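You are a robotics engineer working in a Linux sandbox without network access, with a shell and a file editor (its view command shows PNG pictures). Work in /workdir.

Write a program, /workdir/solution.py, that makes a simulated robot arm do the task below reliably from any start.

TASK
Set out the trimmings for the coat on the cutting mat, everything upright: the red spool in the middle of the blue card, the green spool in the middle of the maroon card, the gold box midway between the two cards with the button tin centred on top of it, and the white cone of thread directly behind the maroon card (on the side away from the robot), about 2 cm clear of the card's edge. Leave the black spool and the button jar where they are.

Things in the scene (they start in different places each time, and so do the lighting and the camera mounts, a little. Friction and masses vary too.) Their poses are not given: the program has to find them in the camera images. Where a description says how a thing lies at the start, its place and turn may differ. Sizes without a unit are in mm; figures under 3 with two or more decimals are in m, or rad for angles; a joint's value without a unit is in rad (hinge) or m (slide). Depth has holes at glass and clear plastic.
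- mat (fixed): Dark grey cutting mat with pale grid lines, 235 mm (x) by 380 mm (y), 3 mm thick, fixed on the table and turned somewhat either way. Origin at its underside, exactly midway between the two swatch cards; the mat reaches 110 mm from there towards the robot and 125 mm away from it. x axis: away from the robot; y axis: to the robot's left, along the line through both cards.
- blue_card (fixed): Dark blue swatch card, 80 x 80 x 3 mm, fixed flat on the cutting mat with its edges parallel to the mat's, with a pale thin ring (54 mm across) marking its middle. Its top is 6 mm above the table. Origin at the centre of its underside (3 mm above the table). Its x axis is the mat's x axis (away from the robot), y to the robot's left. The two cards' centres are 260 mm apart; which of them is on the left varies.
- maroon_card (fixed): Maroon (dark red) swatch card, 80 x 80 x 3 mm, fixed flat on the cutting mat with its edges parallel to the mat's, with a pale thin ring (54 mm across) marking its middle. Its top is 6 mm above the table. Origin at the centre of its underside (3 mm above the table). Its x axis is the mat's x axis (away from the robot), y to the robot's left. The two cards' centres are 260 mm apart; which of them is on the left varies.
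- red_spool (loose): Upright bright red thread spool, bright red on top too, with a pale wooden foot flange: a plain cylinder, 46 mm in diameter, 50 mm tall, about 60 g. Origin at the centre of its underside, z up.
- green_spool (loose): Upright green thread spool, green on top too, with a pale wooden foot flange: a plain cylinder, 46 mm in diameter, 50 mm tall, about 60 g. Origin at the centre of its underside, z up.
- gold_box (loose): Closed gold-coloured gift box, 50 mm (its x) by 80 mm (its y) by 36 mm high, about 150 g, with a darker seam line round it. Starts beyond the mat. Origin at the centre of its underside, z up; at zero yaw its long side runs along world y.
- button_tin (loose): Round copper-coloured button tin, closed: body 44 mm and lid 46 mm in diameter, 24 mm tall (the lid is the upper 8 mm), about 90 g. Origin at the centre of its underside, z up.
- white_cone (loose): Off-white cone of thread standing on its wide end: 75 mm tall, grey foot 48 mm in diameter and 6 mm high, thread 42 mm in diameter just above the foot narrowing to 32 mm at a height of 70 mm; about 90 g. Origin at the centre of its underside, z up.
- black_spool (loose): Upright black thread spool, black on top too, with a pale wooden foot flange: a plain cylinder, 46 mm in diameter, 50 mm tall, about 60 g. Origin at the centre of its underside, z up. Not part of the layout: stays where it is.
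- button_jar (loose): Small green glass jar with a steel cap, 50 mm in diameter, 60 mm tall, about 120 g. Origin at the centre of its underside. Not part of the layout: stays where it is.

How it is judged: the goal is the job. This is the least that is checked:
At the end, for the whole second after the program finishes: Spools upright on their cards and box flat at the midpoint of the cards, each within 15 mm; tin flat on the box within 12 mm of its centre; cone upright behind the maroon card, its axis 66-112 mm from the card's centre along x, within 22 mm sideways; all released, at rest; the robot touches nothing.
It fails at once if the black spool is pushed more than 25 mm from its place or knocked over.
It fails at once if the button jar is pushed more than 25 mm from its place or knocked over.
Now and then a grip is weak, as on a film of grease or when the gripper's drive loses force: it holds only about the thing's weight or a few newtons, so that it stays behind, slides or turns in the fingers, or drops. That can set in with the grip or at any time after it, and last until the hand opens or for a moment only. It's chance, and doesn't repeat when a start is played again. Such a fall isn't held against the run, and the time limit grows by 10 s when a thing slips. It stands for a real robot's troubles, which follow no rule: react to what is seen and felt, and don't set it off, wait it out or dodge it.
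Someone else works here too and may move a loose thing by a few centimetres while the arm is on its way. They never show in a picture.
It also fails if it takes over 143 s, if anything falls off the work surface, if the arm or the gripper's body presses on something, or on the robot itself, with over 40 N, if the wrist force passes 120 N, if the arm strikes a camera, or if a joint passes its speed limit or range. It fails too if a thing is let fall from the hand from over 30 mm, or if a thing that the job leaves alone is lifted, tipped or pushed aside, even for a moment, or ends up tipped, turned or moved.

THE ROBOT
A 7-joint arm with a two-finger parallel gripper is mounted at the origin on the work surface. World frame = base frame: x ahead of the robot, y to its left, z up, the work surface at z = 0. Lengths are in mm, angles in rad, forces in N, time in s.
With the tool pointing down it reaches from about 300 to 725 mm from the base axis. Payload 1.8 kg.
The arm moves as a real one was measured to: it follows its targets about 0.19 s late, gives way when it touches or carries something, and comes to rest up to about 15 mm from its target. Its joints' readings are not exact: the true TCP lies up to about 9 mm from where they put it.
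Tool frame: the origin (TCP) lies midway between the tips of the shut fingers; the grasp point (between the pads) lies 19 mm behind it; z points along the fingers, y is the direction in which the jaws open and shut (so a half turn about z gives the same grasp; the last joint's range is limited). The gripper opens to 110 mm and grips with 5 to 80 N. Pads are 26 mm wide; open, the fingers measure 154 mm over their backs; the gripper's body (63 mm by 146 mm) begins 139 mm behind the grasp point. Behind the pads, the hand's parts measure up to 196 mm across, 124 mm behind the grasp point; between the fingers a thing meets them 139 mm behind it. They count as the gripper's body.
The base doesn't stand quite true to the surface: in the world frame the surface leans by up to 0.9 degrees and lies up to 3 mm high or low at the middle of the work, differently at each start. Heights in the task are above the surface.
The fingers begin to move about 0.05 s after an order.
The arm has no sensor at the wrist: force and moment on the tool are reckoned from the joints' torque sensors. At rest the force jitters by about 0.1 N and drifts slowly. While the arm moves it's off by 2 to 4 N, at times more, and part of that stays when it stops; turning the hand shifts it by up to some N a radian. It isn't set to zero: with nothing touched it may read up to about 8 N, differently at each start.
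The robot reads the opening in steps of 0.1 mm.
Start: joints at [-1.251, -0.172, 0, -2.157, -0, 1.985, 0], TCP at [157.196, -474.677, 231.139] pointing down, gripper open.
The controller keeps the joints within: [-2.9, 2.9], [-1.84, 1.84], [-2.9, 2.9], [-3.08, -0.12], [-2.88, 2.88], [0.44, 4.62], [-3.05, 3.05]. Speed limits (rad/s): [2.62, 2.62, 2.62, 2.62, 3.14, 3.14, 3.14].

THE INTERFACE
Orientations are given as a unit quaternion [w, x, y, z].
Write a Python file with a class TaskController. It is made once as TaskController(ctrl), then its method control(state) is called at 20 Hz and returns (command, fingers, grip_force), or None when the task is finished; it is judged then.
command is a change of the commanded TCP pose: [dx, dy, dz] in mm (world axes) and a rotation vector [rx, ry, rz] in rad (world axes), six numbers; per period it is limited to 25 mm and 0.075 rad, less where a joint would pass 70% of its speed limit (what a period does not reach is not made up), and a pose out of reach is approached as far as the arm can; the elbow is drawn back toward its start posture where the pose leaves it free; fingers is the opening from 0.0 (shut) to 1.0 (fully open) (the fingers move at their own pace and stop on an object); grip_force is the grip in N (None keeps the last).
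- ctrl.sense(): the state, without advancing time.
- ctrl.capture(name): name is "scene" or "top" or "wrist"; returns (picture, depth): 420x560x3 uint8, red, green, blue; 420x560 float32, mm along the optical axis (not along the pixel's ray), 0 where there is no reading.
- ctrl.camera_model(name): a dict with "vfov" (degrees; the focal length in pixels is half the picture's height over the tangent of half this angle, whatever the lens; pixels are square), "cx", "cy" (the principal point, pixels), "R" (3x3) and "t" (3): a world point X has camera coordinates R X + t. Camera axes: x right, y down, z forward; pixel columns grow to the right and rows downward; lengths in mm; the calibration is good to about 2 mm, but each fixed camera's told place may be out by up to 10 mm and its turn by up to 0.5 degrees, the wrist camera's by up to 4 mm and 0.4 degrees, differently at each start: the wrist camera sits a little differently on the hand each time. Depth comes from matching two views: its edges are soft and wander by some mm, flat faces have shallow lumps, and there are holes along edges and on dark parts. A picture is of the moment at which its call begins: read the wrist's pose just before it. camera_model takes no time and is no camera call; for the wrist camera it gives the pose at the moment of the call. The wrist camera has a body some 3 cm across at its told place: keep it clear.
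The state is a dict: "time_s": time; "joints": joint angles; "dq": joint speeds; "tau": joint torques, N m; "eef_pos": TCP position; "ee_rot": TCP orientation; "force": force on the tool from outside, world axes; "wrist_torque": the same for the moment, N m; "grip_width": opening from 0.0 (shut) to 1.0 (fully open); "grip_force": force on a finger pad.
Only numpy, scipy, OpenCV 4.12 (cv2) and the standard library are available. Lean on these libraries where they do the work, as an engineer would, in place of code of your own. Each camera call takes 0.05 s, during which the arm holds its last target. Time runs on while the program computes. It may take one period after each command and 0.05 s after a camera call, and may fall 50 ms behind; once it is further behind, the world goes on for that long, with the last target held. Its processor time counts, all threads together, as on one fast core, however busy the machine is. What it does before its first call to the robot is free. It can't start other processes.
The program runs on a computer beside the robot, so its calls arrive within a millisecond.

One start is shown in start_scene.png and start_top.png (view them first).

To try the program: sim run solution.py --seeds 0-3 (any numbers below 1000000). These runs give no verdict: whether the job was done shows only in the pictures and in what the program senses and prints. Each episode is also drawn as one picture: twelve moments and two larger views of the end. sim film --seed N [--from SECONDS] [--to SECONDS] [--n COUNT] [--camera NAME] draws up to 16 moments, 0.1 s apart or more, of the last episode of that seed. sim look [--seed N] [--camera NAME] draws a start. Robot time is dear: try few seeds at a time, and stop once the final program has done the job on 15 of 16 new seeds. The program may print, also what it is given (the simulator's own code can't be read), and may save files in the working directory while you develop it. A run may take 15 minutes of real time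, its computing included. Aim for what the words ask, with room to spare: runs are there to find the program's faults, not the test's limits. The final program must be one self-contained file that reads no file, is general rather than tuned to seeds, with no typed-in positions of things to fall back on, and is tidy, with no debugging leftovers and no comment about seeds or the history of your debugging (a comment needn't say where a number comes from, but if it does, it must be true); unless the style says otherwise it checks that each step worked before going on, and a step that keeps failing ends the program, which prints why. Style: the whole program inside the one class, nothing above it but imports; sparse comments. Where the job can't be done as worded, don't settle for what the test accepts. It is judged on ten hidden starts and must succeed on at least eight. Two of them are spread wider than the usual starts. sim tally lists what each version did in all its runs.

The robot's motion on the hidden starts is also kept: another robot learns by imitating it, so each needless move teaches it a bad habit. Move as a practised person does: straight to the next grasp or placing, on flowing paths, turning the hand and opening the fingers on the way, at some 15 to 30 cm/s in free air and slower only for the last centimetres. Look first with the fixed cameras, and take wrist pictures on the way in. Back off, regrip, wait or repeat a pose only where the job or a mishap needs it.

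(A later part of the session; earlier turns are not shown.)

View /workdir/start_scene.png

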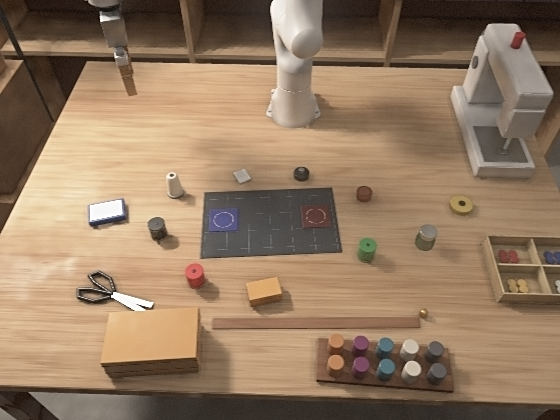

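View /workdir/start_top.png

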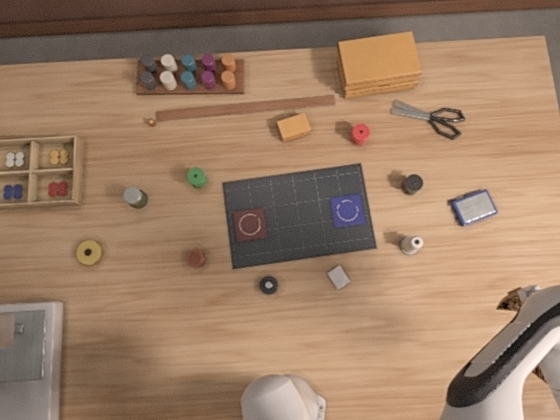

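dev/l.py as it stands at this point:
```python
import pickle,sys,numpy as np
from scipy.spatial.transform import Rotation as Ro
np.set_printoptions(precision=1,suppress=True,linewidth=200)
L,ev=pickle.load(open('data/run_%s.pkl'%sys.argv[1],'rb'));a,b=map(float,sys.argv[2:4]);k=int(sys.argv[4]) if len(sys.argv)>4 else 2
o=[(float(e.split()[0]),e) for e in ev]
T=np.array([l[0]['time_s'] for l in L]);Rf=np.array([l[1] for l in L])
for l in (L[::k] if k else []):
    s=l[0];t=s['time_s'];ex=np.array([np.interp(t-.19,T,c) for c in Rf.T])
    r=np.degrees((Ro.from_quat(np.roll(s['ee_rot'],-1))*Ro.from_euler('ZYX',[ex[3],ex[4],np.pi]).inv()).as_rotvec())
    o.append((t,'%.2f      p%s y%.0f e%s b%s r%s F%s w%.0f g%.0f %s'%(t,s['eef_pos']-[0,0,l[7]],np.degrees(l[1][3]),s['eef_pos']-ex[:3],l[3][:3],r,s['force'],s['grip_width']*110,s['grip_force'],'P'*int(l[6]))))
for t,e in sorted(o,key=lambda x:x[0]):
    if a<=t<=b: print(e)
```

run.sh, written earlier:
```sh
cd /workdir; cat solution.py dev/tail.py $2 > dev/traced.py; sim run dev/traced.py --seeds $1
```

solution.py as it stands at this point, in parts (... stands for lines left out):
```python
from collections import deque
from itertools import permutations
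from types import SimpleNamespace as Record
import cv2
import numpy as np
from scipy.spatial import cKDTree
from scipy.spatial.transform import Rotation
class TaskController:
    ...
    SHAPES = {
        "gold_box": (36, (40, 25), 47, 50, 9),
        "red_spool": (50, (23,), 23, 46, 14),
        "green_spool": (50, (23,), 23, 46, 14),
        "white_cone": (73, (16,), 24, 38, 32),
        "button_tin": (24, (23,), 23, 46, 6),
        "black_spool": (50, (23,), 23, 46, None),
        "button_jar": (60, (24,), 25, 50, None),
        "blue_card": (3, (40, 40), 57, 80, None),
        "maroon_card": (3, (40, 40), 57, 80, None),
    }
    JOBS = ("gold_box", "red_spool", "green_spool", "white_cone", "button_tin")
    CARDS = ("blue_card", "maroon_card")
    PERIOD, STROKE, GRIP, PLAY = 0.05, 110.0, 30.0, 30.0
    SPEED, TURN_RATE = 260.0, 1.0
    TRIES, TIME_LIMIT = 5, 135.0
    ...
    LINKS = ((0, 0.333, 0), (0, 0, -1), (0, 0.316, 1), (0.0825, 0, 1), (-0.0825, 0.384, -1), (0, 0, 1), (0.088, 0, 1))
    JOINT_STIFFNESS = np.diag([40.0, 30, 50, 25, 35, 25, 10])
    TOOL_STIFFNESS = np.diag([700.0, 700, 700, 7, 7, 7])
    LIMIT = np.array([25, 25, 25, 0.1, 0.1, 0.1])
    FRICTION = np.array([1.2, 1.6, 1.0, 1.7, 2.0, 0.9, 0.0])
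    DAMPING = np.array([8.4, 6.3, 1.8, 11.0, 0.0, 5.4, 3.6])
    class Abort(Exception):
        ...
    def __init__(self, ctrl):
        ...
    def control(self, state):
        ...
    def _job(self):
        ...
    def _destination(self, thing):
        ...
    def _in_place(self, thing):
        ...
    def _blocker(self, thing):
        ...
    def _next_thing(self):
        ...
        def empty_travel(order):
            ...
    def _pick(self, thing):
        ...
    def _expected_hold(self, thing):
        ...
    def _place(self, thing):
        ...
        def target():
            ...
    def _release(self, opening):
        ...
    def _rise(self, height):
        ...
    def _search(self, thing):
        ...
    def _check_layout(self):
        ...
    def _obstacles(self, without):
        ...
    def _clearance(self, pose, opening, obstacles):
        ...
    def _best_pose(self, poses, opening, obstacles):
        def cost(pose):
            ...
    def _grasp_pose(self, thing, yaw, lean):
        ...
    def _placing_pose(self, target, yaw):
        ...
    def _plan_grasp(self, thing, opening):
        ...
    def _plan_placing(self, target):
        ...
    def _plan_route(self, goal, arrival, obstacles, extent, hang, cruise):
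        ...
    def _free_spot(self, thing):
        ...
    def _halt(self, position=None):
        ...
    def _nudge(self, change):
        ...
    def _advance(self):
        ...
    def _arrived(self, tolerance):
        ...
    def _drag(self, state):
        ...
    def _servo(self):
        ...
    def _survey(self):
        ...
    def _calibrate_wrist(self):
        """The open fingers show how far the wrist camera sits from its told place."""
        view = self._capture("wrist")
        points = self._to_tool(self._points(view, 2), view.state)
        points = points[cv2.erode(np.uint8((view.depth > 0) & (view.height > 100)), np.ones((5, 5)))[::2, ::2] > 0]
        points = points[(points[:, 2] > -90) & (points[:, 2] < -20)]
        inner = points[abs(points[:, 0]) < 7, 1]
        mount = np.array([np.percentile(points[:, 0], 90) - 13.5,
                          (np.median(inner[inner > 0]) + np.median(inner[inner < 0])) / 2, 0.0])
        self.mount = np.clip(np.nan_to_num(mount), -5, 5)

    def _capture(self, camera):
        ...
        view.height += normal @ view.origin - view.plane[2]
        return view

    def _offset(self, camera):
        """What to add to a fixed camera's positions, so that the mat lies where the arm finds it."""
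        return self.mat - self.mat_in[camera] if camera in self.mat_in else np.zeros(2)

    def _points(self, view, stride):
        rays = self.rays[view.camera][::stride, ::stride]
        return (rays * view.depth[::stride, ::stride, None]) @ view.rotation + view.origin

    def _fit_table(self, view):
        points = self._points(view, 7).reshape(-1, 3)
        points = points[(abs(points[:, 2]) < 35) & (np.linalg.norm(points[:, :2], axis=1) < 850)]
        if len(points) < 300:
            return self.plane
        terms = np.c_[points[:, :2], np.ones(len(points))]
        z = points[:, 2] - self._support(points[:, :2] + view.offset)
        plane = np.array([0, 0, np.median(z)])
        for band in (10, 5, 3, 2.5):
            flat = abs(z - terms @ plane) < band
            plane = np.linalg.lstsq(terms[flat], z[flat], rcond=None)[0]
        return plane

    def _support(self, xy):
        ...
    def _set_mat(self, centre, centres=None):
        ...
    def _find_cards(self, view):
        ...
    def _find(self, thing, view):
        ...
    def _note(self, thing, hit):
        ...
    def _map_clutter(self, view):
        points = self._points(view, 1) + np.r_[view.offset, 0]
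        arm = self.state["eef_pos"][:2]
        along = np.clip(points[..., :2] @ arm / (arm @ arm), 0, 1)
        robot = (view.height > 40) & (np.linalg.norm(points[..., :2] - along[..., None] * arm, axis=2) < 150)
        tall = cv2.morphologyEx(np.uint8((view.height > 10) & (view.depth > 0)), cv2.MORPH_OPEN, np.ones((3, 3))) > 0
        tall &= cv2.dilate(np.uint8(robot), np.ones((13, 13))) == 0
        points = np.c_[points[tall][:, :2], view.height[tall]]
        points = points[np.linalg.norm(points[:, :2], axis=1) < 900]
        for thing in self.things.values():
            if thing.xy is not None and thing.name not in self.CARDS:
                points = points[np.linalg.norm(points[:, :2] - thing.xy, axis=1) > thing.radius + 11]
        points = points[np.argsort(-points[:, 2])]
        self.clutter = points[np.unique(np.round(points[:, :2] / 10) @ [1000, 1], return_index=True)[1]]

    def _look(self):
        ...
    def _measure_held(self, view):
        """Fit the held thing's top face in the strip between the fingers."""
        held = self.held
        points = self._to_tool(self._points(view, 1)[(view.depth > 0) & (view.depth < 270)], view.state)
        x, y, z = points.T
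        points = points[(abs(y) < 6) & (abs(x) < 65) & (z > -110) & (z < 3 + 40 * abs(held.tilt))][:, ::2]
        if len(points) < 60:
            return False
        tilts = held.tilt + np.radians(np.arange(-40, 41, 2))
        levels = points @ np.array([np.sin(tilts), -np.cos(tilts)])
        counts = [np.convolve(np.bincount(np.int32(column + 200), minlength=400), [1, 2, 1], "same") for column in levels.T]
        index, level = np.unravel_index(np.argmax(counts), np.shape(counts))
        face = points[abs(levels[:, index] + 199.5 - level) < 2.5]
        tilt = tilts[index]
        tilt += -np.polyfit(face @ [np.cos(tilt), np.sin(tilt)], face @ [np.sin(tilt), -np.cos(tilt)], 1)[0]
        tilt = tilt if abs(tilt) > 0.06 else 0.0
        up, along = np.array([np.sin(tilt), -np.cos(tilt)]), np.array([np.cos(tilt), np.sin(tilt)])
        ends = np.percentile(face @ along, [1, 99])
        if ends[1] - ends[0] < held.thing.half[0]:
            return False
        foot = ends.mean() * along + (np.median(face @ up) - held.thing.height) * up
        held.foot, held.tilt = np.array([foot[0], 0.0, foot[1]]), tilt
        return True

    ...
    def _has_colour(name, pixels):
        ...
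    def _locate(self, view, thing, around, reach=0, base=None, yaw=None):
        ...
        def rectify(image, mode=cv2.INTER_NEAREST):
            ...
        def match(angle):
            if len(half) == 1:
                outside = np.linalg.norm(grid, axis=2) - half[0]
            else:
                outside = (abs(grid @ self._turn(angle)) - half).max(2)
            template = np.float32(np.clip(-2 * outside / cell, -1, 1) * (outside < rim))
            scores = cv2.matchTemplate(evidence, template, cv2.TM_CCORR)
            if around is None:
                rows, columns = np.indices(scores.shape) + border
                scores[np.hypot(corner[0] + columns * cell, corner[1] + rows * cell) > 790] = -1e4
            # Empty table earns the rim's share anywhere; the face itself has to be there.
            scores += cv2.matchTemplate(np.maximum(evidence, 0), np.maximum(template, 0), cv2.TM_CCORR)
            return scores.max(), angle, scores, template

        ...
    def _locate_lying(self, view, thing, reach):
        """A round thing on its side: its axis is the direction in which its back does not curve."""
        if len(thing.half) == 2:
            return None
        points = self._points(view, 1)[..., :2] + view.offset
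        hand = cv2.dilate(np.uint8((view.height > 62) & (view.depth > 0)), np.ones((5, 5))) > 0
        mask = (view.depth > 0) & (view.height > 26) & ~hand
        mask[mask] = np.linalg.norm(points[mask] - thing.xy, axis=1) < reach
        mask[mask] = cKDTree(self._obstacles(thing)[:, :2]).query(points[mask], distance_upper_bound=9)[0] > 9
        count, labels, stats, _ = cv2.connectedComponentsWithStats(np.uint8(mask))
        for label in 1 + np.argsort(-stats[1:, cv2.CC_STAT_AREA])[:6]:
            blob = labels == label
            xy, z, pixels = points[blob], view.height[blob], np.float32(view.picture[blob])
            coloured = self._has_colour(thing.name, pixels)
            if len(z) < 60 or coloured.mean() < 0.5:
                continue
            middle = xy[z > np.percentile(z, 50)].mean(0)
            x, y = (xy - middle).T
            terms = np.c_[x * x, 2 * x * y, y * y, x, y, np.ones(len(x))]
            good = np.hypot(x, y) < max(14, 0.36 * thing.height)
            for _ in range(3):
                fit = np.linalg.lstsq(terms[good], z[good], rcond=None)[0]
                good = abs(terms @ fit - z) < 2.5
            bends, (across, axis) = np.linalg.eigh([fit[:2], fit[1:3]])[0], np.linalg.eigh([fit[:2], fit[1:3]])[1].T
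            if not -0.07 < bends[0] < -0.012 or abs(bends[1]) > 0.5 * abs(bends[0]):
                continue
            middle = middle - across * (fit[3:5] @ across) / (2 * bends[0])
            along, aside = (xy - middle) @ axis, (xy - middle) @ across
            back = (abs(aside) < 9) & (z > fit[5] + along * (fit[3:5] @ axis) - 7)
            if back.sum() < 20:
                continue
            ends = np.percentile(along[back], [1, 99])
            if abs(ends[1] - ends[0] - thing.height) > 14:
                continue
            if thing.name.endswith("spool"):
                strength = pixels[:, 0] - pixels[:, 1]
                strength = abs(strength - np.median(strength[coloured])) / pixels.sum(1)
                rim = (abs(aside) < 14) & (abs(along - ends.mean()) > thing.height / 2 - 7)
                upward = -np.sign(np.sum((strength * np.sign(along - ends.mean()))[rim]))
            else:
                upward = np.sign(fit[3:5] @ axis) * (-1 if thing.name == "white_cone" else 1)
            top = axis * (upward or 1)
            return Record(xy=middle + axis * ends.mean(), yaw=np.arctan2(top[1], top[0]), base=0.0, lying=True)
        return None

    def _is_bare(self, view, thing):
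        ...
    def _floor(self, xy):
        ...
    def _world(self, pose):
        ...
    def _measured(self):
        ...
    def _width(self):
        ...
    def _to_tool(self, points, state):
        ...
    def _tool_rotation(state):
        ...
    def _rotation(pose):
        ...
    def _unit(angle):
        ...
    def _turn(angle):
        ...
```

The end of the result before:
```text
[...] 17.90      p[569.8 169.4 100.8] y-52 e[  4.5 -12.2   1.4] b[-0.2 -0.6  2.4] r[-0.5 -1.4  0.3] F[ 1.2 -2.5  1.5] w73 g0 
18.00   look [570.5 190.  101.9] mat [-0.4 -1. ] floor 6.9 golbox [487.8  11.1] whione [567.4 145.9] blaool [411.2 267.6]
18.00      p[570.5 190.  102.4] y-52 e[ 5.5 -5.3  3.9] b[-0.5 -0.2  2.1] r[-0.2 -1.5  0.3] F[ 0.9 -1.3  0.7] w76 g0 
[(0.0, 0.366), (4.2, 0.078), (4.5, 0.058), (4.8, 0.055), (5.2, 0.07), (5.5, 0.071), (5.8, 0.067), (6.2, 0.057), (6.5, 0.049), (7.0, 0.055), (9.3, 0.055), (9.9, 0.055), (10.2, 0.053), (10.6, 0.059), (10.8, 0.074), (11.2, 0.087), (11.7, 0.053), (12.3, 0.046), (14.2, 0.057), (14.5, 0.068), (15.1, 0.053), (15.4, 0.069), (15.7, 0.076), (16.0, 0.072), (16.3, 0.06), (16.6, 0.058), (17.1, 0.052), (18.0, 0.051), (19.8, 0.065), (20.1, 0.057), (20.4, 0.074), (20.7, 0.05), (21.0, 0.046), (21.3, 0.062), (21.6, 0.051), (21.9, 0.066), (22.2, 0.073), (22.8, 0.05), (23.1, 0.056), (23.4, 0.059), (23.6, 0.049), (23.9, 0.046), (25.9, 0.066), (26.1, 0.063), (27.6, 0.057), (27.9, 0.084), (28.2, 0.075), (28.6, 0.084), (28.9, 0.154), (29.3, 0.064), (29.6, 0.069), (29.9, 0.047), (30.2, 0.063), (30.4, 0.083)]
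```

```bash
cd /workdir; cat > dev/prof.py <<'E'
import pickle,sys,glob,cProfile,pstats,numpy as np
sys.path.insert(0,'.')
from solution import TaskController,Record
P=sum([pickle.load(open(f,'rb')) for f in sorted(glob.glob('data/pic_478_10_*'))],[])
class C:
    i=0
    def sense(s): return P[s.i][1]
    def camera_model(s,n): return P[s.i][2]
    def capture(s,n): s.i+=1; return P[s.i-1][3:]
c=C();t=TaskController(c);t._survey()
def go():
    for k in range(18):
        t.state=c.sense()
        if k==13: t.held=Record(thing=t.things['gold_box'],tilt=0.,foot=np.zeros(3))
        t._look()
cProfile.run('go()','/tmp/p');pstats.Stats('/tmp/p').sort_stats('tottime').print_stats(10)
E
python3 dev/prof.py | tail -20
```

```text
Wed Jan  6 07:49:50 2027    /tmp/p

         17369 function calls (17346 primitive calls) in 0.302 seconds

   Ordered by: internal time
   List reduced from 185 to 10 due to restriction <10>

   ncalls  tottime  percall  cumtime  percall filename:lineno(function)
      142    0.058    0.000    0.058    0.000 {matchTemplate}
       23    0.043    0.002    0.043    0.002 /workdir/solution.py:606(_points)
        5    0.037    0.007    0.111    0.022 /workdir/solution.py:719(_measure_held)
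      561    0.024    0.000    0.024    0.000 {method 'reduce' of 'numpy.ufunc' objects}
        5    0.022    0.004    0.023    0.005 /workdir/solution.py:901(_to_tool)
       18    0.018    0.001    0.049    0.003 /workdir/solution.py:578(_capture)
       96    0.017    0.000    0.017    0.000 {warpPerspective}
       32    0.010    0.000    0.131    0.004 /workdir/solution.py:760(_locate)
       18    0.007    0.000    0.029    0.002 /workdir/solution.py:610(_fit_table)
```

```bash
cd /workdir; python3 - <<'E'
s=open('solution.py').read()
def rep(a,b):
    global s
    assert s.count(a)==1,(a,s.count(a)); s=s.replace(a,b)
rep('''        points = self._to_tool(self._points(view, 1)[(view.depth > 0) & (view.depth < 270)], view.state)
''','''        strip = np.s_[140:, 255:340:2]
        points = self._to_tool(self._points(view, strip)[view.depth[strip] > 0], view.state)
''')
rep("if len(points) < 60:\n            return False","if len(points) < 40:\n            return False")
rep('''    def _points(self, view, stride):
        rays = self.rays[view.camera][::stride, ::stride]
        return (rays * view.depth[::stride, ::stride, None]) @ view.rotation + view.origin
''','''    def _points(self, view, pixels):
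        return (self.rays[view.camera][pixels] * view.depth[pixels][..., None]) @ view.rotation + view.origin
''')
rep("self._points(view, 2)","self._points(view, np.s_[::2, ::2])")
rep("self._points(view, 7)","self._points(view, np.s_[::8, ::8])")
rep("self._points(view, 1) + np.r_","self._points(view, np.s_[:]) + np.r_")
rep('''        points = self._points(view, 1)[..., :2] + view.offset
''','')
rep('''        mask[mask] = np.linalg.norm(points[mask] - thing.xy''','''        points = np.zeros(mask.shape + (2,))
        points[mask] = self._points(view, mask)[:, :2] + view.offset
        mask[mask] = np.linalg.norm(points[mask] - thing.xy''')
rep('''            scores = cv2.matchTemplate(evidence, template, cv2.TM_CCORR)
''','''            scores = cv2.matchTemplate(evidence, template, cv2.TM_CCORR)
''')
open('solution.py','w').write(s)
E
wc solution.py; grep -n "def " solution.py | awk '{print $3}' | sort | uniq -d
cat > dev/lay.py <<'E'

_Traced = TaskController
class TaskController(_Traced):
    def _survey(s):
        if s.mat is None: super()._survey()
    def _go(s,*poses,v=150.):
        s.route=[(np.array(p,float),v,1.0) for p in poses]
        while not s._arrived(3): yield
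    def _job(s):
        s._survey(); rng=np.random.default_rng(int(s.mat[0]*10))
        for name in ('white_cone','red_spool','green_spool'):
            t=s.things[name]
            if name=='green_spool' and rng.random()<.5: continue
            if not (yield from s._pick(t)): continue
            # stand it on a roomy spot, take it slantwise, lay it down
            side=np.sign(t.xy[1])
            best=None
            ob=s._obstacles(t)
            for _ in range(300):
                xy=np.array([rng.uniform(330,640),rng.uniform(-380,380)])
                c=min(np.linalg.norm(ob[:,:2]-xy,axis=1).min(),110)-0.02*np.linalg.norm(xy-t.xy)-100*(np.linalg.norm(xy)>620)
                if best is None or c>best[0]: best=c,xy
            xy=best[1]; b=float(s._support(xy)); az=np.arctan2(xy[1],xy[0]); yaw=az+rng.choice([-1,1])*rng.uniform(1.0,1.9); sg=rng.choice([-1,1])
            hang=s.held.foot[2]
            yield from s._go(np.r_[s.lead[:2],130,s.lead[3:]],np.r_[xy,130,yaw,0],np.r_[xy,b+hang+1,yaw,0],v=200.)
            yield from s._release(85)
            h=26 if name=='white_cone' else 19
            yield from s._go(np.r_[xy-6*sg*-1*s._unit(yaw),b+h,yaw,-sg*.785])
            s.opening=0
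            for _ in range(10): yield
            yield from s._go(np.r_[s.lead[:2],70,yaw,-sg*.785],np.r_[s.lead[:2],70,yaw,sg*.785],np.r_[s.lead[:2],b+21,yaw,sg*.785],v=100.)
            yield from s._release(85)
            s.say('LAID',name,s.lead[:2],'top towards',np.degrees(yaw+(sg<0)*np.pi))
            t.xy=s.lead[:2].copy(); t.base=3.
            yield from s._go(np.r_[s.lead[:2],100,yaw,sg*.785],np.r_[s.lead[:2],100,yaw+rng.uniform(-.5,.5),0])
            yield from s._search(t)
            s.say('FOUND',name,str(t.lying),t.xy,np.degrees(t.yaw))
            if (yield from s._pick(t)): yield from s._place(t)
        yield from s._rise(150)
E
sh dev/run.sh 4-5 dev/lay.py
```

```text
  919  5397 46936 solution.py
seed 4: ran (47.28 s, 0.13 s of it while the program computed)
  peaks (forces smoothed over 0.04 s; joint_speed as a share of its limit): {'wrist_N': 17.99, 'joint_speed': 0.69}
  printed:
    The white_cone lies on its side.
    The white_cone lies on its side.
    The red_spool lies on its side.
    The fingers met something at the red_spool.
    run 490_32 cpu max 0.191
    3.13 PICKED white_cone True [ 501.9 -387.4] err [ 1.4 -0.3 -1.8] w 34.4 foot [-1.3  0.  27.8] 0.0
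    13.18 LAID white_cone [ 354.2 -377.9] top towards 234.2
    15.73 FOUND white_cone True [ 353.6 -396.5] -125.4
    18.13 PICKED white_cone True [ 348.5 -391.6] err [2.3 0.2 0.3] w 34.7 foot [-32.4   0.   34.8] 0.0
    23.43 PLACED white_cone off [-6.3 -4.6  0. ] seen 17.3
    26.58 PICKED red_spool True [ 403.5 -236.3] err [-1.5 -2.1 -1.6] w 43.4 foot [ 2.2  0.  11.9] 0.0
    37.83 LAID red_spool [ 339.6 -186. ] top towards -110.5
    40.73 FOUND red_spool True [ 345.4 -201.2] -112.1
    45.28 PICKED red_spool False [ 347.5 -200.3] err [12.8 10.2 -3.5] w 76.0 foot 0 0
seed 5: stopped at 153.01 s: out of time (153.01 s, 0.11 s of it while the program computed)
  peaks (forces smoothed over 0.04 s; joint_speed as a share of its limit): {'wrist_N': 13.22, 'joint_speed': 0.7}
  printed:
    The white_cone lies on its side.
    The white_cone lies on its side.
    The red_spool lies on its side.
    The red_spool is sliding in the fingers: setting it down for a new grip.
    The green_spool lies on its side.
seed 4 drawn, picture: /workdir/pics/film_21_4.png
seed 5 drawn, picture: /workdir/pics/film_21_5.png
2 run
```

View /workdir/pics/film_21_4.png

View /workdir/pics/film_21_5.png

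```bash
cd /workdir; python3 dev/l.py 490_32 13 24 5;  python3 dev/l.py 490_32 37 46 5
```

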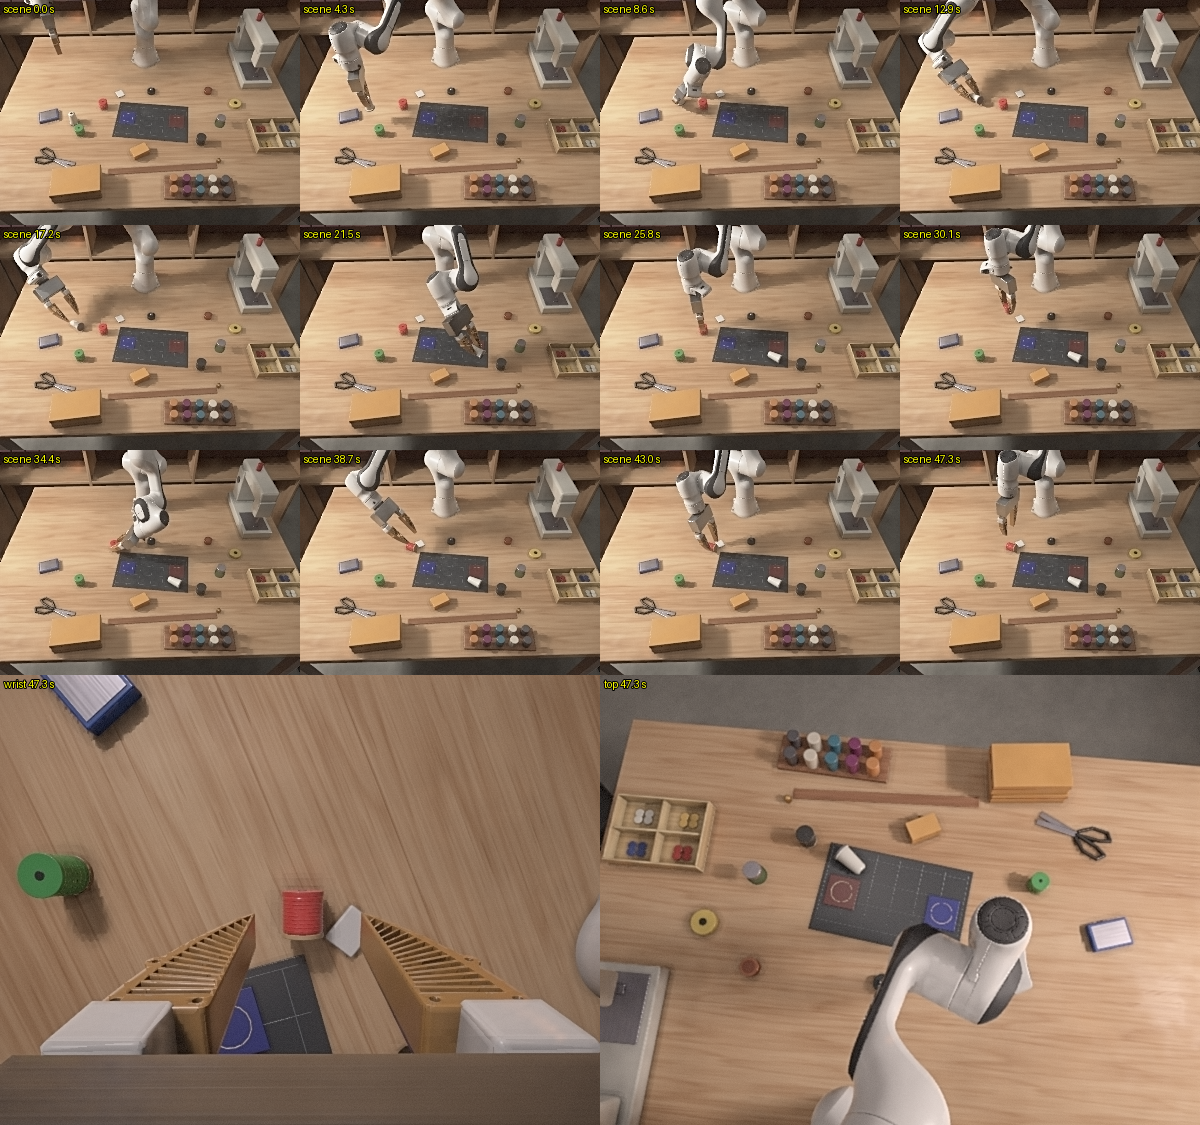

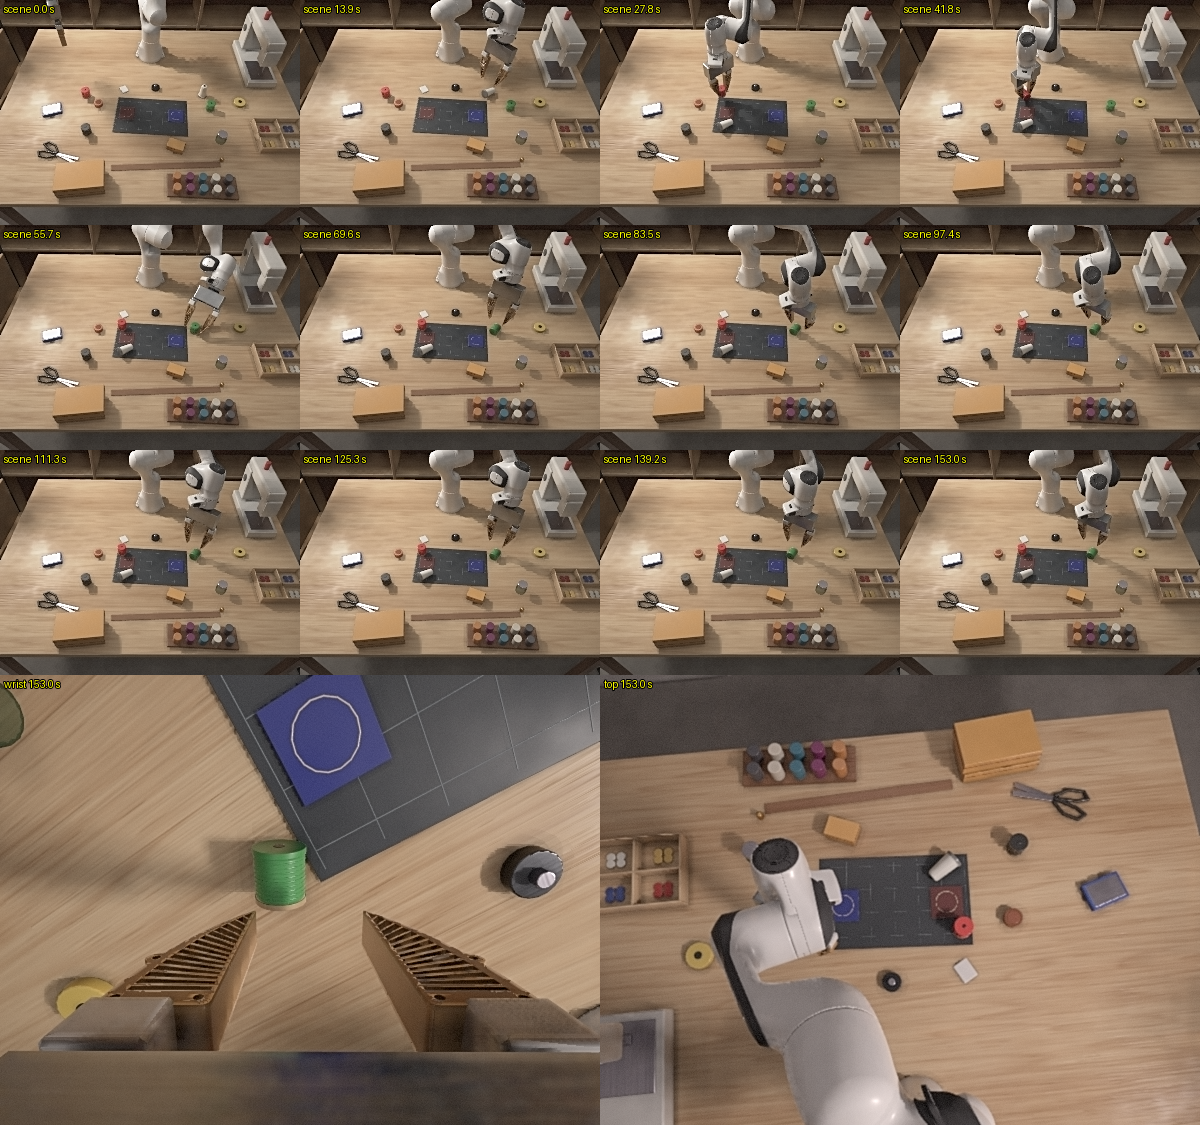

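```text
13.18 LAID white_cone [ 354.2 -377.9] top towards 234.2
13.23      p[ 357.9 -377.1   22.7] y54 e[3.7 0.8 1.7] b[-2.5  0.5  3.1] r[ 0.5 -0.9  0.3] F[ 1.1 -0.4  0.3] w82 g0 
13.48      p[ 355.9 -376.6   28.9] y54 e[1.7 1.3 4.9] b[-3.8 -0.   1.9] r[-0.1 -0.9  0.6] F[ 2.  -0.4 -2.2] w85 g0 
13.73      p[ 351.4 -380.9   54.4] y54 e[-2.8 -3.   1.9] b[-3.4  0.5  1.1] r[-0.9 -0.7 -0.1] F[ 1.8 -0.8 -2. ] w85 g0 
13.98      p[ 354.6 -378.5   88.3] y57 e[ 0.4 -0.6  0.4] b[-3.   0.8  0.6] r[-0.8 -0.6  0. ] F[ 1.  -1.  -1.2] w85 g0 
14.23      p[ 354.9 -376.4   97.7] y64 e[ 0.7  1.5 -2.2] b[-3.3  0.   1.5] r[ 1.8 -1.  -0.1] F[-0.1 -0.4 -1.8] w85 g0 
14.48      p[ 364.6 -377.4   99.1] y70 e[10.4  0.6 -0.9] b[-6.9  0.2  2.7] r[ 0.9 -0.  -0. ] F[ 3.4  0.6 -0.5] w85 g0 
14.73      p[ 359.4 -373.1  101.1] y75 e[5.2 4.8 1.1] b[-11.7  -2.3   2.2] r[ 0.4  0.3 -0. ] F[ 3.4  0.7 -0.8] w85 g0 
14.98      p[ 349.4 -373.    99.3] y76 e[-4.9  4.9 -0.7] b[-10.6  -5.    2.4] r[ 0.2  0.5 -0. ] F[ 3.6  1.2 -1.1] w85 g0 
15.23   look [ 349.  -376.9  102. ] mat [0. 0.] floor 6.5 redool [ 398.7 -241. ]
15.23      p[ 349.  -376.9  102. ] y76 e[-5.3  1.   1.9] b[-7.3 -7.   1.8] r[-0.8  0.4  0.3] F[ 3.   1.9 -1.4] w85 g0 
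15.53   look [ 350.6 -381.6  105.6] mat [0.  0.1] floor 6.5 redool [ 398.8 -241. ]
15.53      p[ 350.6 -381.6  105.7] y76 e[-3.6 -3.7  1.9] b[-5.1 -6.2  1. ] r[-1.2  0.   0.1] F[ 2.8  1.4 -2. ] w85 g0 
15.73   look [ 355.4 -383.1  116.3] mat [-0.4 -0.7] floor 6.5 redool [ 398.4 -241.7]
15.73 FOUND white_cone True [ 353.6 -396.5] -125.4
15.73 PICK white_cone [ 353.6 -396.5]
15.98      p[ 351.7 -382.8  118.9] y75 e[-2.5 -4.8 -0.7] b[-4.6 -3.4  1.4] r[-1.7  0.2  0.4] F[ 2.   2.  -1.5] w85 g0 
16.13   look [ 350.9 -383.1  118.5] mat [0.  0.3] floor 6.5 redool [ 398.4 -241.3] whione [ 353.2 -396.5]
16.28      p[ 350.8 -381.   117.3] y69 e[-3.8 -1.4  3.1] b[-3.1 -1.9  1.2] r[-3.1  1.   0.3] F[ 1.8  0.8 -1. ] w68 g0 
16.43   look [ 351.1 -381.1  115.5] mat [-1.6  0.3] floor 5.5 redool [ 396.7 -241. ] whione [ 351.2 -396.2]
16.58      p[ 349.  -388.1  107.2] y61 e[-6.4 -4.3  5.2] b[-1.  -1.2 -1.5] r[-3.2  1.6  0.6] F[ 3.   0.4 -0.7] w68 g0 
16.73   look [ 348.5 -389.3   99.4] mat [-2.5  1.1] floor 3.9 redool [ 394.3 -239.9] whione [ 348.7 -394.9]
16.88      p[ 350.  -388.3   94.2] y54 e[-5.4  0.4 -4.4] b[ 2.2  0.  -1.1] r[-1.5  1.7  0.7] F[ 0.1 -1.3 -0.9] w68 g0 
17.03   look [ 351.2 -390.8   90.1] mat [-1.  2.] floor 2.9 redool [ 393.3 -237.9] whione [ 347.8 -392.6]
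17.18      p[ 349.6 -394.3   74.6] y53 e[-4.5 -3.  -6.3] b[3.3 0.3 0.7] r[ 0.2  0.4 -0.6] F[-0.5 -3.2 -0.4] w68 g0 
17.33   look [ 349.7 -386.7   57.4] mat [0.3 1.6] floor 3.0 redool [ 393.6 -236.4] whione [ 348.5 -391.6]
17.48      p[ 356.6 -383.3   41.9] y53 e[4.5 5.8 2. ] b[ 3.5 -0.8  1.5] r[ 1.8 -0.3  0.1] F[ 2.4 -0.2 -0.6] w68 g0 
17.73      p[ 357.  -385.8   21.7] y53 e[5.3 1.7 2.3] b[ 0.3 -2.4  0.2] r[ 1.1 -0.2 -0.3] F[ 1.9 -1.  -0.6] w68 g0 
17.98      p[ 353.2 -386.7   15.3] y53 e[1.3 0.4 0.3] b[-1.1 -2.9 -0.1] r[ 1.2 -0.8 -0.7] F[ 1.3 -0.8  0.3] w59 g0 
18.13   look [ 354.2 -386.8   15.3] mat [0. 0.] floor 3.2 redool [ 393.8 -236.6] held [-32.4   0.   34.8] 0.0 34.7 29.9
18.13 PICKED white_cone True [ 348.5 -391.6] err [2.3 0.2 0.3] w 34.7 foot [-32.4   0.   34.8] 0.0
18.28      p[ 355.1 -386.8   15.4] y53 e[3.2 0.2 0.5] b[-2.3 -3.  -0.4] r[ 0.5 -0.8  0.1] F[ 1.4 -1.9 -1.4] w35 g30 
18.43   look [ 353.8 -388.    19.1] mat [ 0.5 -0.6] floor 3.3 redool [ 394.2 -237.2] held [-30.9   0.   39.2] 36.0 34.7 29.9
18.58      p[ 351.  -391.8   32.5] y53 e[-1.1 -5.  -4.9] b[-2.6 -2.5 -0.2] r[-0.8 -0.8  0. ] F[ 0.5 -1.8 -3.5] w35 g30 
18.73   look [ 357.  -388.6   52.2] mat [-0.9 -0.4] floor 2.2 redool [ 393.3 -237.6] held [-30.4   0.   39.5] 35.9 34.7 29.9
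18.88      p[ 377.8 -369.9   71.5] y53 e[ 0.4 -2.1 -3.4] b[-2.8 -1.8  0.8] r[ 0.4 -1.   0.6] F[ 0.3 -2.6 -0.7] w35 g30 
19.03   look [ 402.  -348.1   77. ] mat [ 1. -1.] floor 1.1 redool [ 394.3 -238.6] greool [ 567. -337.] held [-30.8   0.   39.2] 36.1 34.7 29.9
19.18      p[ 432.2 -323.1   81.2] y53 e[-2.9 -4.8 -2.8] b[-2.6 -1.4  1.1] r[ 0.  -0.3  1.2] F[ 0.6 -0.7 -2.2] w35 g30 
19.33   look [ 460.3 -292.7   79.7] mat [ -1.3 -11.8] floor 0.9 redool [ 397.  -236.1] greool [ 569.1 -337.4] held [-30.3   0.   39.5] 36.1 34.7 29.9
19.48      p[ 485.8 -262.    85.2] y53 e[-1.6 -1.  -3.2] b[-2.6 -1.4  1.6] r[ 0.4 -0.3  1.1] F[ 1.3  0.  -1.3] w35 g30 
19.63   look [ 508.1 -233.    87.3] mat [ 1.1 -0.7] floor 0.6 held [-30.4   0.   39.4] 36.0 34.7 29.9
19.78      p[ 529.7 -200.5   95.4] y53 e[-1.5 -3.1 -2.2] b[-2.5 -1.3  2. ] r[ 0.4 -0.2  0.9] F[ 0.2 -0.2 -2.4] w35 g30 
19.93   look [ 548.1 -166.    98. ] mat [1.9 1. ] floor 0.5 golbox [691.3 -38.6] held [-30.7   0.   39.2] 36.0 34.7 29.9
20.08      p[ 564.1 -129.3  105.2] y53 e[-0.8 -1.5 -1.8] b[-2.5 -1.3  2.3] r[ 0.4 -0.1  0.9] F[ 1.6 -0.6 -1.4] w35 g30 
20.23   look [576.3 -93.8 107.1] mat [2.4 0.1] floor 0.7 golbox [693.7 -38.5] held [-30.6   0.   39.4] 36.0 34.7 29.9
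20.38      p[586.4 -56.1 112.3] y53 e[-0.6 -2.4 -1.2] b[-2.4 -1.3  2.5] r[ 0.3 -0.   0.7] F[ 1.3  0.4 -1.5] w35 g30 
20.53   look [593.5 -18.7 110. ] mat [-1.9 -1.7] floor 1.0 golbox [696.3 -37. ] held [-30.6   0.   39.4] 35.9 34.7 29.9
20.68      p[598.3  20.3 107.7] y53 e[ 0.  -2.4 -0.1] b[-2.5 -1.2  2.7] r[0.1 0.  0.5] F[ 1.2 -0.2 -1.4] w35 g30 
20.83   look [599.2  57.6  99.8] mat [2.2 2.3] floor 1.7 golbox [700.  -35.3] held [-30.5   0.   39.4] 36.0 34.7 29.9
20.98      p[598.   93.1  96.1] y53 e[-1.6 -2.4  2.3] b[-2.2 -1.2  2.4] r[-0.5  0.2  0.4] F[ 1.4  0.4 -1.4] w35 g30 
21.13   look [596.1 120.7  87.9] mat [0.6 2.8] floor 2.4 golbox [700.6 -32.5] blaool [644.3 260. ] held [-30.3   0.   39.6] 35.9 34.7 29.9
21.28      p[595.5 138.3  81.3] y53 e[-1.8 -1.  -1.9] b[-1.6 -1.   2.5] r[-0.2  0.8 -0.5] F[ 1.   0.1 -1.3] w35 g30 
21.43   look [595.4 144.9  71.7] mat [0.3 1.5] floor 2.9 blaool [644.5 261.5] held [-30.7   0.   39.2] 36.1 34.7 29.9
21.58      p[597.2 150.2  64.6] y53 e[-0.3  3.8 -1.4] b[-1.1 -1.6  3.7] r[-0.2  0.5 -0.3] F[0.3 0.7 0.1] w35 g30 
21.83      p[597.7 149.7  55.5] y53 e[-0.2  1.9 -1. ] b[-1.1 -3.4  3.9] r[ 0.1  0.4 -0.2] F[ 1.1  0.4 -0.1] w35 g30 P
22.08      p[597.3 147.9  46.8] y53 e[-0.8 -0.6 -2.4] b[-0.8 -3.2  3.9] r[ 0.   0.2 -0.2] F[ 1.6 -0.7 -0.7] w35 g30 P
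22.33      p[597.7 151.1  40.9] y53 e[-0.5  1.9 -2. ] b[-0.5 -3.9  3.9] r[ 0.1  0.2 -0. ] F[ 1.9  0.8 -1.2] w35 g30 P
22.58   look [598.3 147.3  38.9] mat [0. 0.] floor 3.1 blaool [644.1 261.4]
22.58      p[598.3 147.3  38.9] y53 e[ 0.1 -2.2 -2.3] b[-0.4 -3.6  4.1] r[-0.  -0.  -0.3] F[ 1.2 -0.2 -0. ] w58 g0 
22.88   look [599.9 146.2  45.3] mat [0.  0.6] floor 3.1 blaool [644.2 262.1]
22.88      p[599.9 146.2  45.4] y53 e[ 2.1 -3.8  1.6] b[-0.7 -2.6  4.2] r[-0.4 -0.7 -0.2] F[ 3.  -1.2 -1.6] w68 g0 
23.18   look [598.7 145.9  95.3] mat [ 2.  -4.6] floor 2.7 blaool [644.4 260.9]
23.18      p[598.7 145.9  95.4] y53 e[ 1.  -4.2  3.6] b[-1.1 -1.5  3.1] r[ 0.1 -1.3 -0.2] F[ 1.2 -0.1 -0. ] w68 g0 
23.43   look [598.7 147.4 124.9] mat [ 0.  -0.9] floor 2.8 blaool [644.1 260.3]
23.43 PLACED white_cone off [-6.3 -4.6  0. ] seen 17.3
23.43 PICK red_spool [ 405.5 -235.6]
23.63      p[596.7 149.4 122. ] y54 e[-0.3  0.7  2.2] b[-1.2 -0.2  0.9] r[-0.5 -0.7 -0.5] F[ 1.8 -0.5 -1.1] w68 g0 
23.83   look [593.1 142.9 119.6] mat [-0.2 -0.5] floor 3.1 whione [592.7 138. ] blaool [644. 260.]
23.93      p[587.1 129.2 118.3] y61 e[-2.2 -3.7  1. ] b[-0.8  0.1  0.8] r[ 0.3 -0.1 -0.7] F[ 0.9  0.6 -1.1] w76 g0 
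37.08      p[ 344.9 -184.3   32.5] y-111 e[  5.4   1.8 -14.5] b[ 8.6  7.3 -3. ] r[0.2 0.5 0.6] F[-4.3  0.2 -4.8] w43 g30 
37.33      p[ 345.9 -174.3   14.5] y-111 e[  6.4  11.8 -10.9] b[5.6 3.4 1. ] r[1.6 0.7 1.3] F[-4.2  2.4 -2.8] w43 g30 
37.58      p[ 345.6 -186.2   17.2] y-111 e[ 6.1 -0.2 -3.8] b[1.6 0.8 5.2] r[ 1.1 -0.3 -0.2] F[-3.7  2.  -4.5] w43 g30 
37.83 LAID red_spool [ 339.6 -186. ] top towards -110.5
37.83      p[ 343.2 -186.9   24.5] y-111 e[ 3.6 -0.8  3.5] b[-1.   2.   4.4] r[ 0.6 -1.2  0. ] F[-3.8 -0.3 -4.2] w80 g0 
38.08      p[ 340.1 -181.9   25.1] y-111 e[0.6 4.1 3. ] b[-2.2  1.1  3.1] r[ 0.3 -0.5  0.6] F[-3.4  0.3 -3.3] w85 g0 
38.33      p[ 336.6 -189.9   47.2] y-111 e[-2.9 -3.8  2.1] b[-1.6  1.2  2.4] r[-0.6 -0.3  0. ] F[-3.7 -0.5 -3.3] w85 g0 
38.58      p[ 340.3 -188.3   84.9] y-113 e[ 0.8 -2.3  3. ] b[-1.3  2.2  1.4] r[-0.5 -0.7 -0.1] F[-4.  -0.5 -1.4] w85 g0 
38.83      p[ 342.5 -183.9   92.4] y-120 e[ 3.   2.1 -7.2] b[-2.9  1.5  2.8] r[ 1.5 -0.1  0.8] F[-5.  -0.3 -3.2] w85 g0 
39.08      p[ 344.3 -180.7   97.9] y-128 e[ 4.7  5.4 -2.1] b[-5.  -0.7  6.8] r[1.4 0.3 1.2] F[-3.8  1.6 -0.2] w85 g0 
39.33      p[ 344.9 -175.2  108.4] y-136 e[ 5.3 10.8  8.4] b[-8.9 -5.6  3.1] r[ 0.2 -0.6  0.6] F[-3.8  2.3 -1.2] w85 g0 
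39.58      p[ 335.6 -177.   101.7] y-139 e[-3.9  9.   1.7] b[ -8.6 -10.8   0.3] r[-0.3 -0.2  0.2] F[-2.   4.1 -0.4] w85 g0 
39.83      p[ 335.7 -187.1  100.3] y-139 e[-3.8 -1.1  0.3] b[ -6.1 -12.9  -0.1] r[-1.2  0.  -0.7] F[-2.8  4.2 -0.7] w85 g0 
40.08      p[ 334.3 -194.1   99.1] y-139 e[-5.3 -8.1 -0.9] b[-3.1 -9.   0.2] r[-0.7  0.1 -1.5] F[-4.   4.1 -0.1] w85 g0 
40.18   look [ 335.4 -192.6   97.9] mat [-3.2 -4.6] floor 5.3
40.38      p[ 339.4 -187.8   99.3] y-139 e[-0.1 -1.8 -1.1] b[-1.8 -6.8  0.6] r[-0.5 -0.1 -0.5] F[-4.2  2.3 -1.9] w85 g0 
40.48   look [ 340.5 -187.1  103.8] mat [ 0.5 -0. ] floor 5.4
40.68      p[ 341.6 -189.8  118.6] y-139 e[ 2.1 -3.8 -0.1] b[-2.5 -5.6 -0.3] r[-0.3 -0.3 -0.4] F[-3.1  3.9  0.6] w85 g0 
40.73   look [ 342.1 -190.6  120.2] mat [ 0.3 -0.3] floor 5.4
40.73 FOUND red_spool True [ 345.4 -201.2] -112.1
40.73 PICK red_spool [ 345.4 -201.2]
41.08      p[ 340.7 -189.5  119.4] y-136 e[ 1.1 -3.4  0.5] b[-3.7 -3.7 -0.6] r[-0.7  0.2 -0.5] F[-2.3  3.1 -1.6] w77 g0 
41.13   look [ 338.5 -189.8  117.9] mat [-0.2 -0.1] floor 5.3 redool [ 345.3 -201.4]
41.38      p[ 332.3 -196.9  103.2] y-128 e[-9.  -8.7  1.9] b[-1.2 -1.4 -0.6] r[-2.8  3.4 -2.2] F[-3.4  2.7  0.5] w76 g0 
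41.43   look [ 333.3 -196.5   99.7] mat [-0.9  2.3] floor 4.4 redool [ 344.3 -200.4]
41.68      p[ 332.5 -196.    80.7] y-119 e[-11.2  -4.8  -0.7] b[2.8 1.5 0.1] r[-3.1  2.7 -2.4] F[-5.3  1.9 -1. ] w76 g0 
41.73   look [ 333.  -193.4   82.1] mat [-3.2  3.8] floor 3.0 redool [ 342.8 -198.2]
41.98      p[ 344.1 -190.4   90.4] y-113 e[-1.4  3.3 12.2] b[ 5.5  0.2 -2.7] r[-2.9  1.  -1.5] F[-5.4  2.9 -0.6] w76 g0 
42.03   look [ 346.4 -191.8   90.3] mat [-3.  -3.9] floor 1.6 redool [ 341.1 -194.8]
42.28      p[ 347.9 -198.1   48.3] y-112 e[ 2.8 -5.  -3.8] b[ 4.4  1.7 -3.2] r[0.3 0.3 0.5] F[-3.2 -2.  -2.3] w76 g0 
42.33   look [ 345.2 -193.4   39.2] mat [0. 0.] floor 2.1 redool [ 339.8 -195.9]
42.58      p[ 347.2 -192.4   23.6] y-112 e[  3.1   1.6 -14.4] b[ 3.9 -0.6  1.7] r[ 5.6 -1.5  1. ] F[-5.4 -0.8 -2.3] w76 g0 
42.63   look [ 347.8 -195.5   23.8] mat [1.2 8.4] floor 2.5 redool [ 341.9 -195.7]
42.88      p[ 354.3 -190.6   40.2] y-112 e[11.5  4.9  3.8] b[-0.4 -0.9  3.3] r[ 4.1 -1.2  0.6] F[-3.1 -0.1 -0.2] w76 g0 
42.93   look [ 353.4 -189.3   40.2] mat [ 3.5 -4.4] floor 4.1 redool [ 344.5 -198.1]
43.18      p[ 345.  -183.9   36.2] y-112 e[ 3.1 13.   2.3] b[-4.  -5.8  0.8] r[ 2.6 -0.9  0.4] F[-2.5  2.4 -0.9] w76 g0 
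43.23   look [ 343.6 -184.    34. ] mat [0. 0.] floor 5.5 redool [ 346.9 -198.6]
43.48      p[ 338.8 -199.5   33.9] y-112 e[-4.2 -3.3  1.3] b[-3.2 -8.3  0.3] r[-5.8  1.7 -0.6] F[-1.2  3.9 -1.3] w76 g0 
43.53   look [ 337.3 -203.5   34.6] mat [0. 0.] floor 5.1 redool [ 346.3 -198.3]
43.78      p[ 333.6 -207.6   37. ] y-112 e[-11.9 -12.7   4. ] b[ 1.4 -3.7 -1.4] r[-6.3  1.7 -0.8] F[-3.8  0.4 -1.4] w76 g0 
43.83   look [ 335.  -203.3   39. ] mat [-1.5  0.9] floor 3.2 redool [ 343.5 -197.6]
44.08      p[ 344.8 -193.1   38.2] y-112 e[-2.9  0.2  6.2] b[ 4.3 -2.9 -4.3] r[-5.1  1.3  0.1] F[-3.9  1.7 -1.2] w76 g0 
44.13   look [ 346.5 -193.1   36.9] mat [-3.   3.2] floor 2.1 redool [ 342.  -193.5]
44.38      p[ 340.9 -196.4    7.1] y-112 e[ -4.3  -2.9 -11.4] b[ 5.3 -1.2 -2.3] r[11.3 -4.4 -0. ] F[-4.  -8.5 12.8] w76 g11 
44.43   look [ 342.4 -195.4    7.3] mat [-0.2  2.4] floor 2.4 redool [ 340.6 -196.3]
44.68      p[ 350.9 -187.5   20.3] y-112 e[ 8.6  8.7 -1. ] b[ 4.  -2.9 -1. ] r[ 33.  -12.6   1. ] F[-3.8  2.  -4.3] w76 g0 
44.73   look [ 350.4 -192.2   25.2] mat [ 3.4 -5.3] floor 3.6 redool [ 344.  -196.6]
44.98      p[ 350.9 -199.2   72.1] y-112 e[ 8.7 -3.   1.5] b[ 2.3 -2.2 -2.2] r[15.  -4.9  0.9] F[-3.4  0.1 -0.2] w76 g0 
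45.03   look [ 352.3 -198.2   79.5] mat [ 3.  -3.8] floor 5.0 redool [ 345.3 -200.6]
45.28   look [ 355.1 -186.   106.7] mat [ 1.5 -1.9] floor 6.3 redool [ 347.5 -200.3]
45.28 PICKED red_spool False [ 347.5 -200.3] err [12.8 10.2 -3.5] w 76.0 foot 0 0
45.28      p[ 355.1 -186.   106.5] y-112 e[12.8 10.2  0.1] b[-1.9 -5.4 -3.1] r[ 0.4 -0.8  0.6] F[-3.   3.4 -1.4] w76 g0 
45.58   look [ 342.5 -199.8  111. ] mat [0. 0.] floor 6.3 redool [ 346.9 -201. ]
45.58      p[ 342.5 -199.8  111.1] y-112 e[ 0.3 -3.5 -1.1] b[-3.6 -5.6 -3. ] r[-0.1 -0.1 -1. ] F[-3.2  3.3 -2.8] w76 g0 
45.88   look [ 344.2 -201.2  144.5] mat [-0.6 -2.8] floor 6.4 redool [ 346.2 -202.8]
45.88      p[ 344.2 -201.2  144.6] y-112 e[ 1.9 -5.  -1.8] b[-3.1 -3.  -2.2] r[-1.  -0.4 -0.5] F[-3.8  0.9  0.1] w76 g0
```

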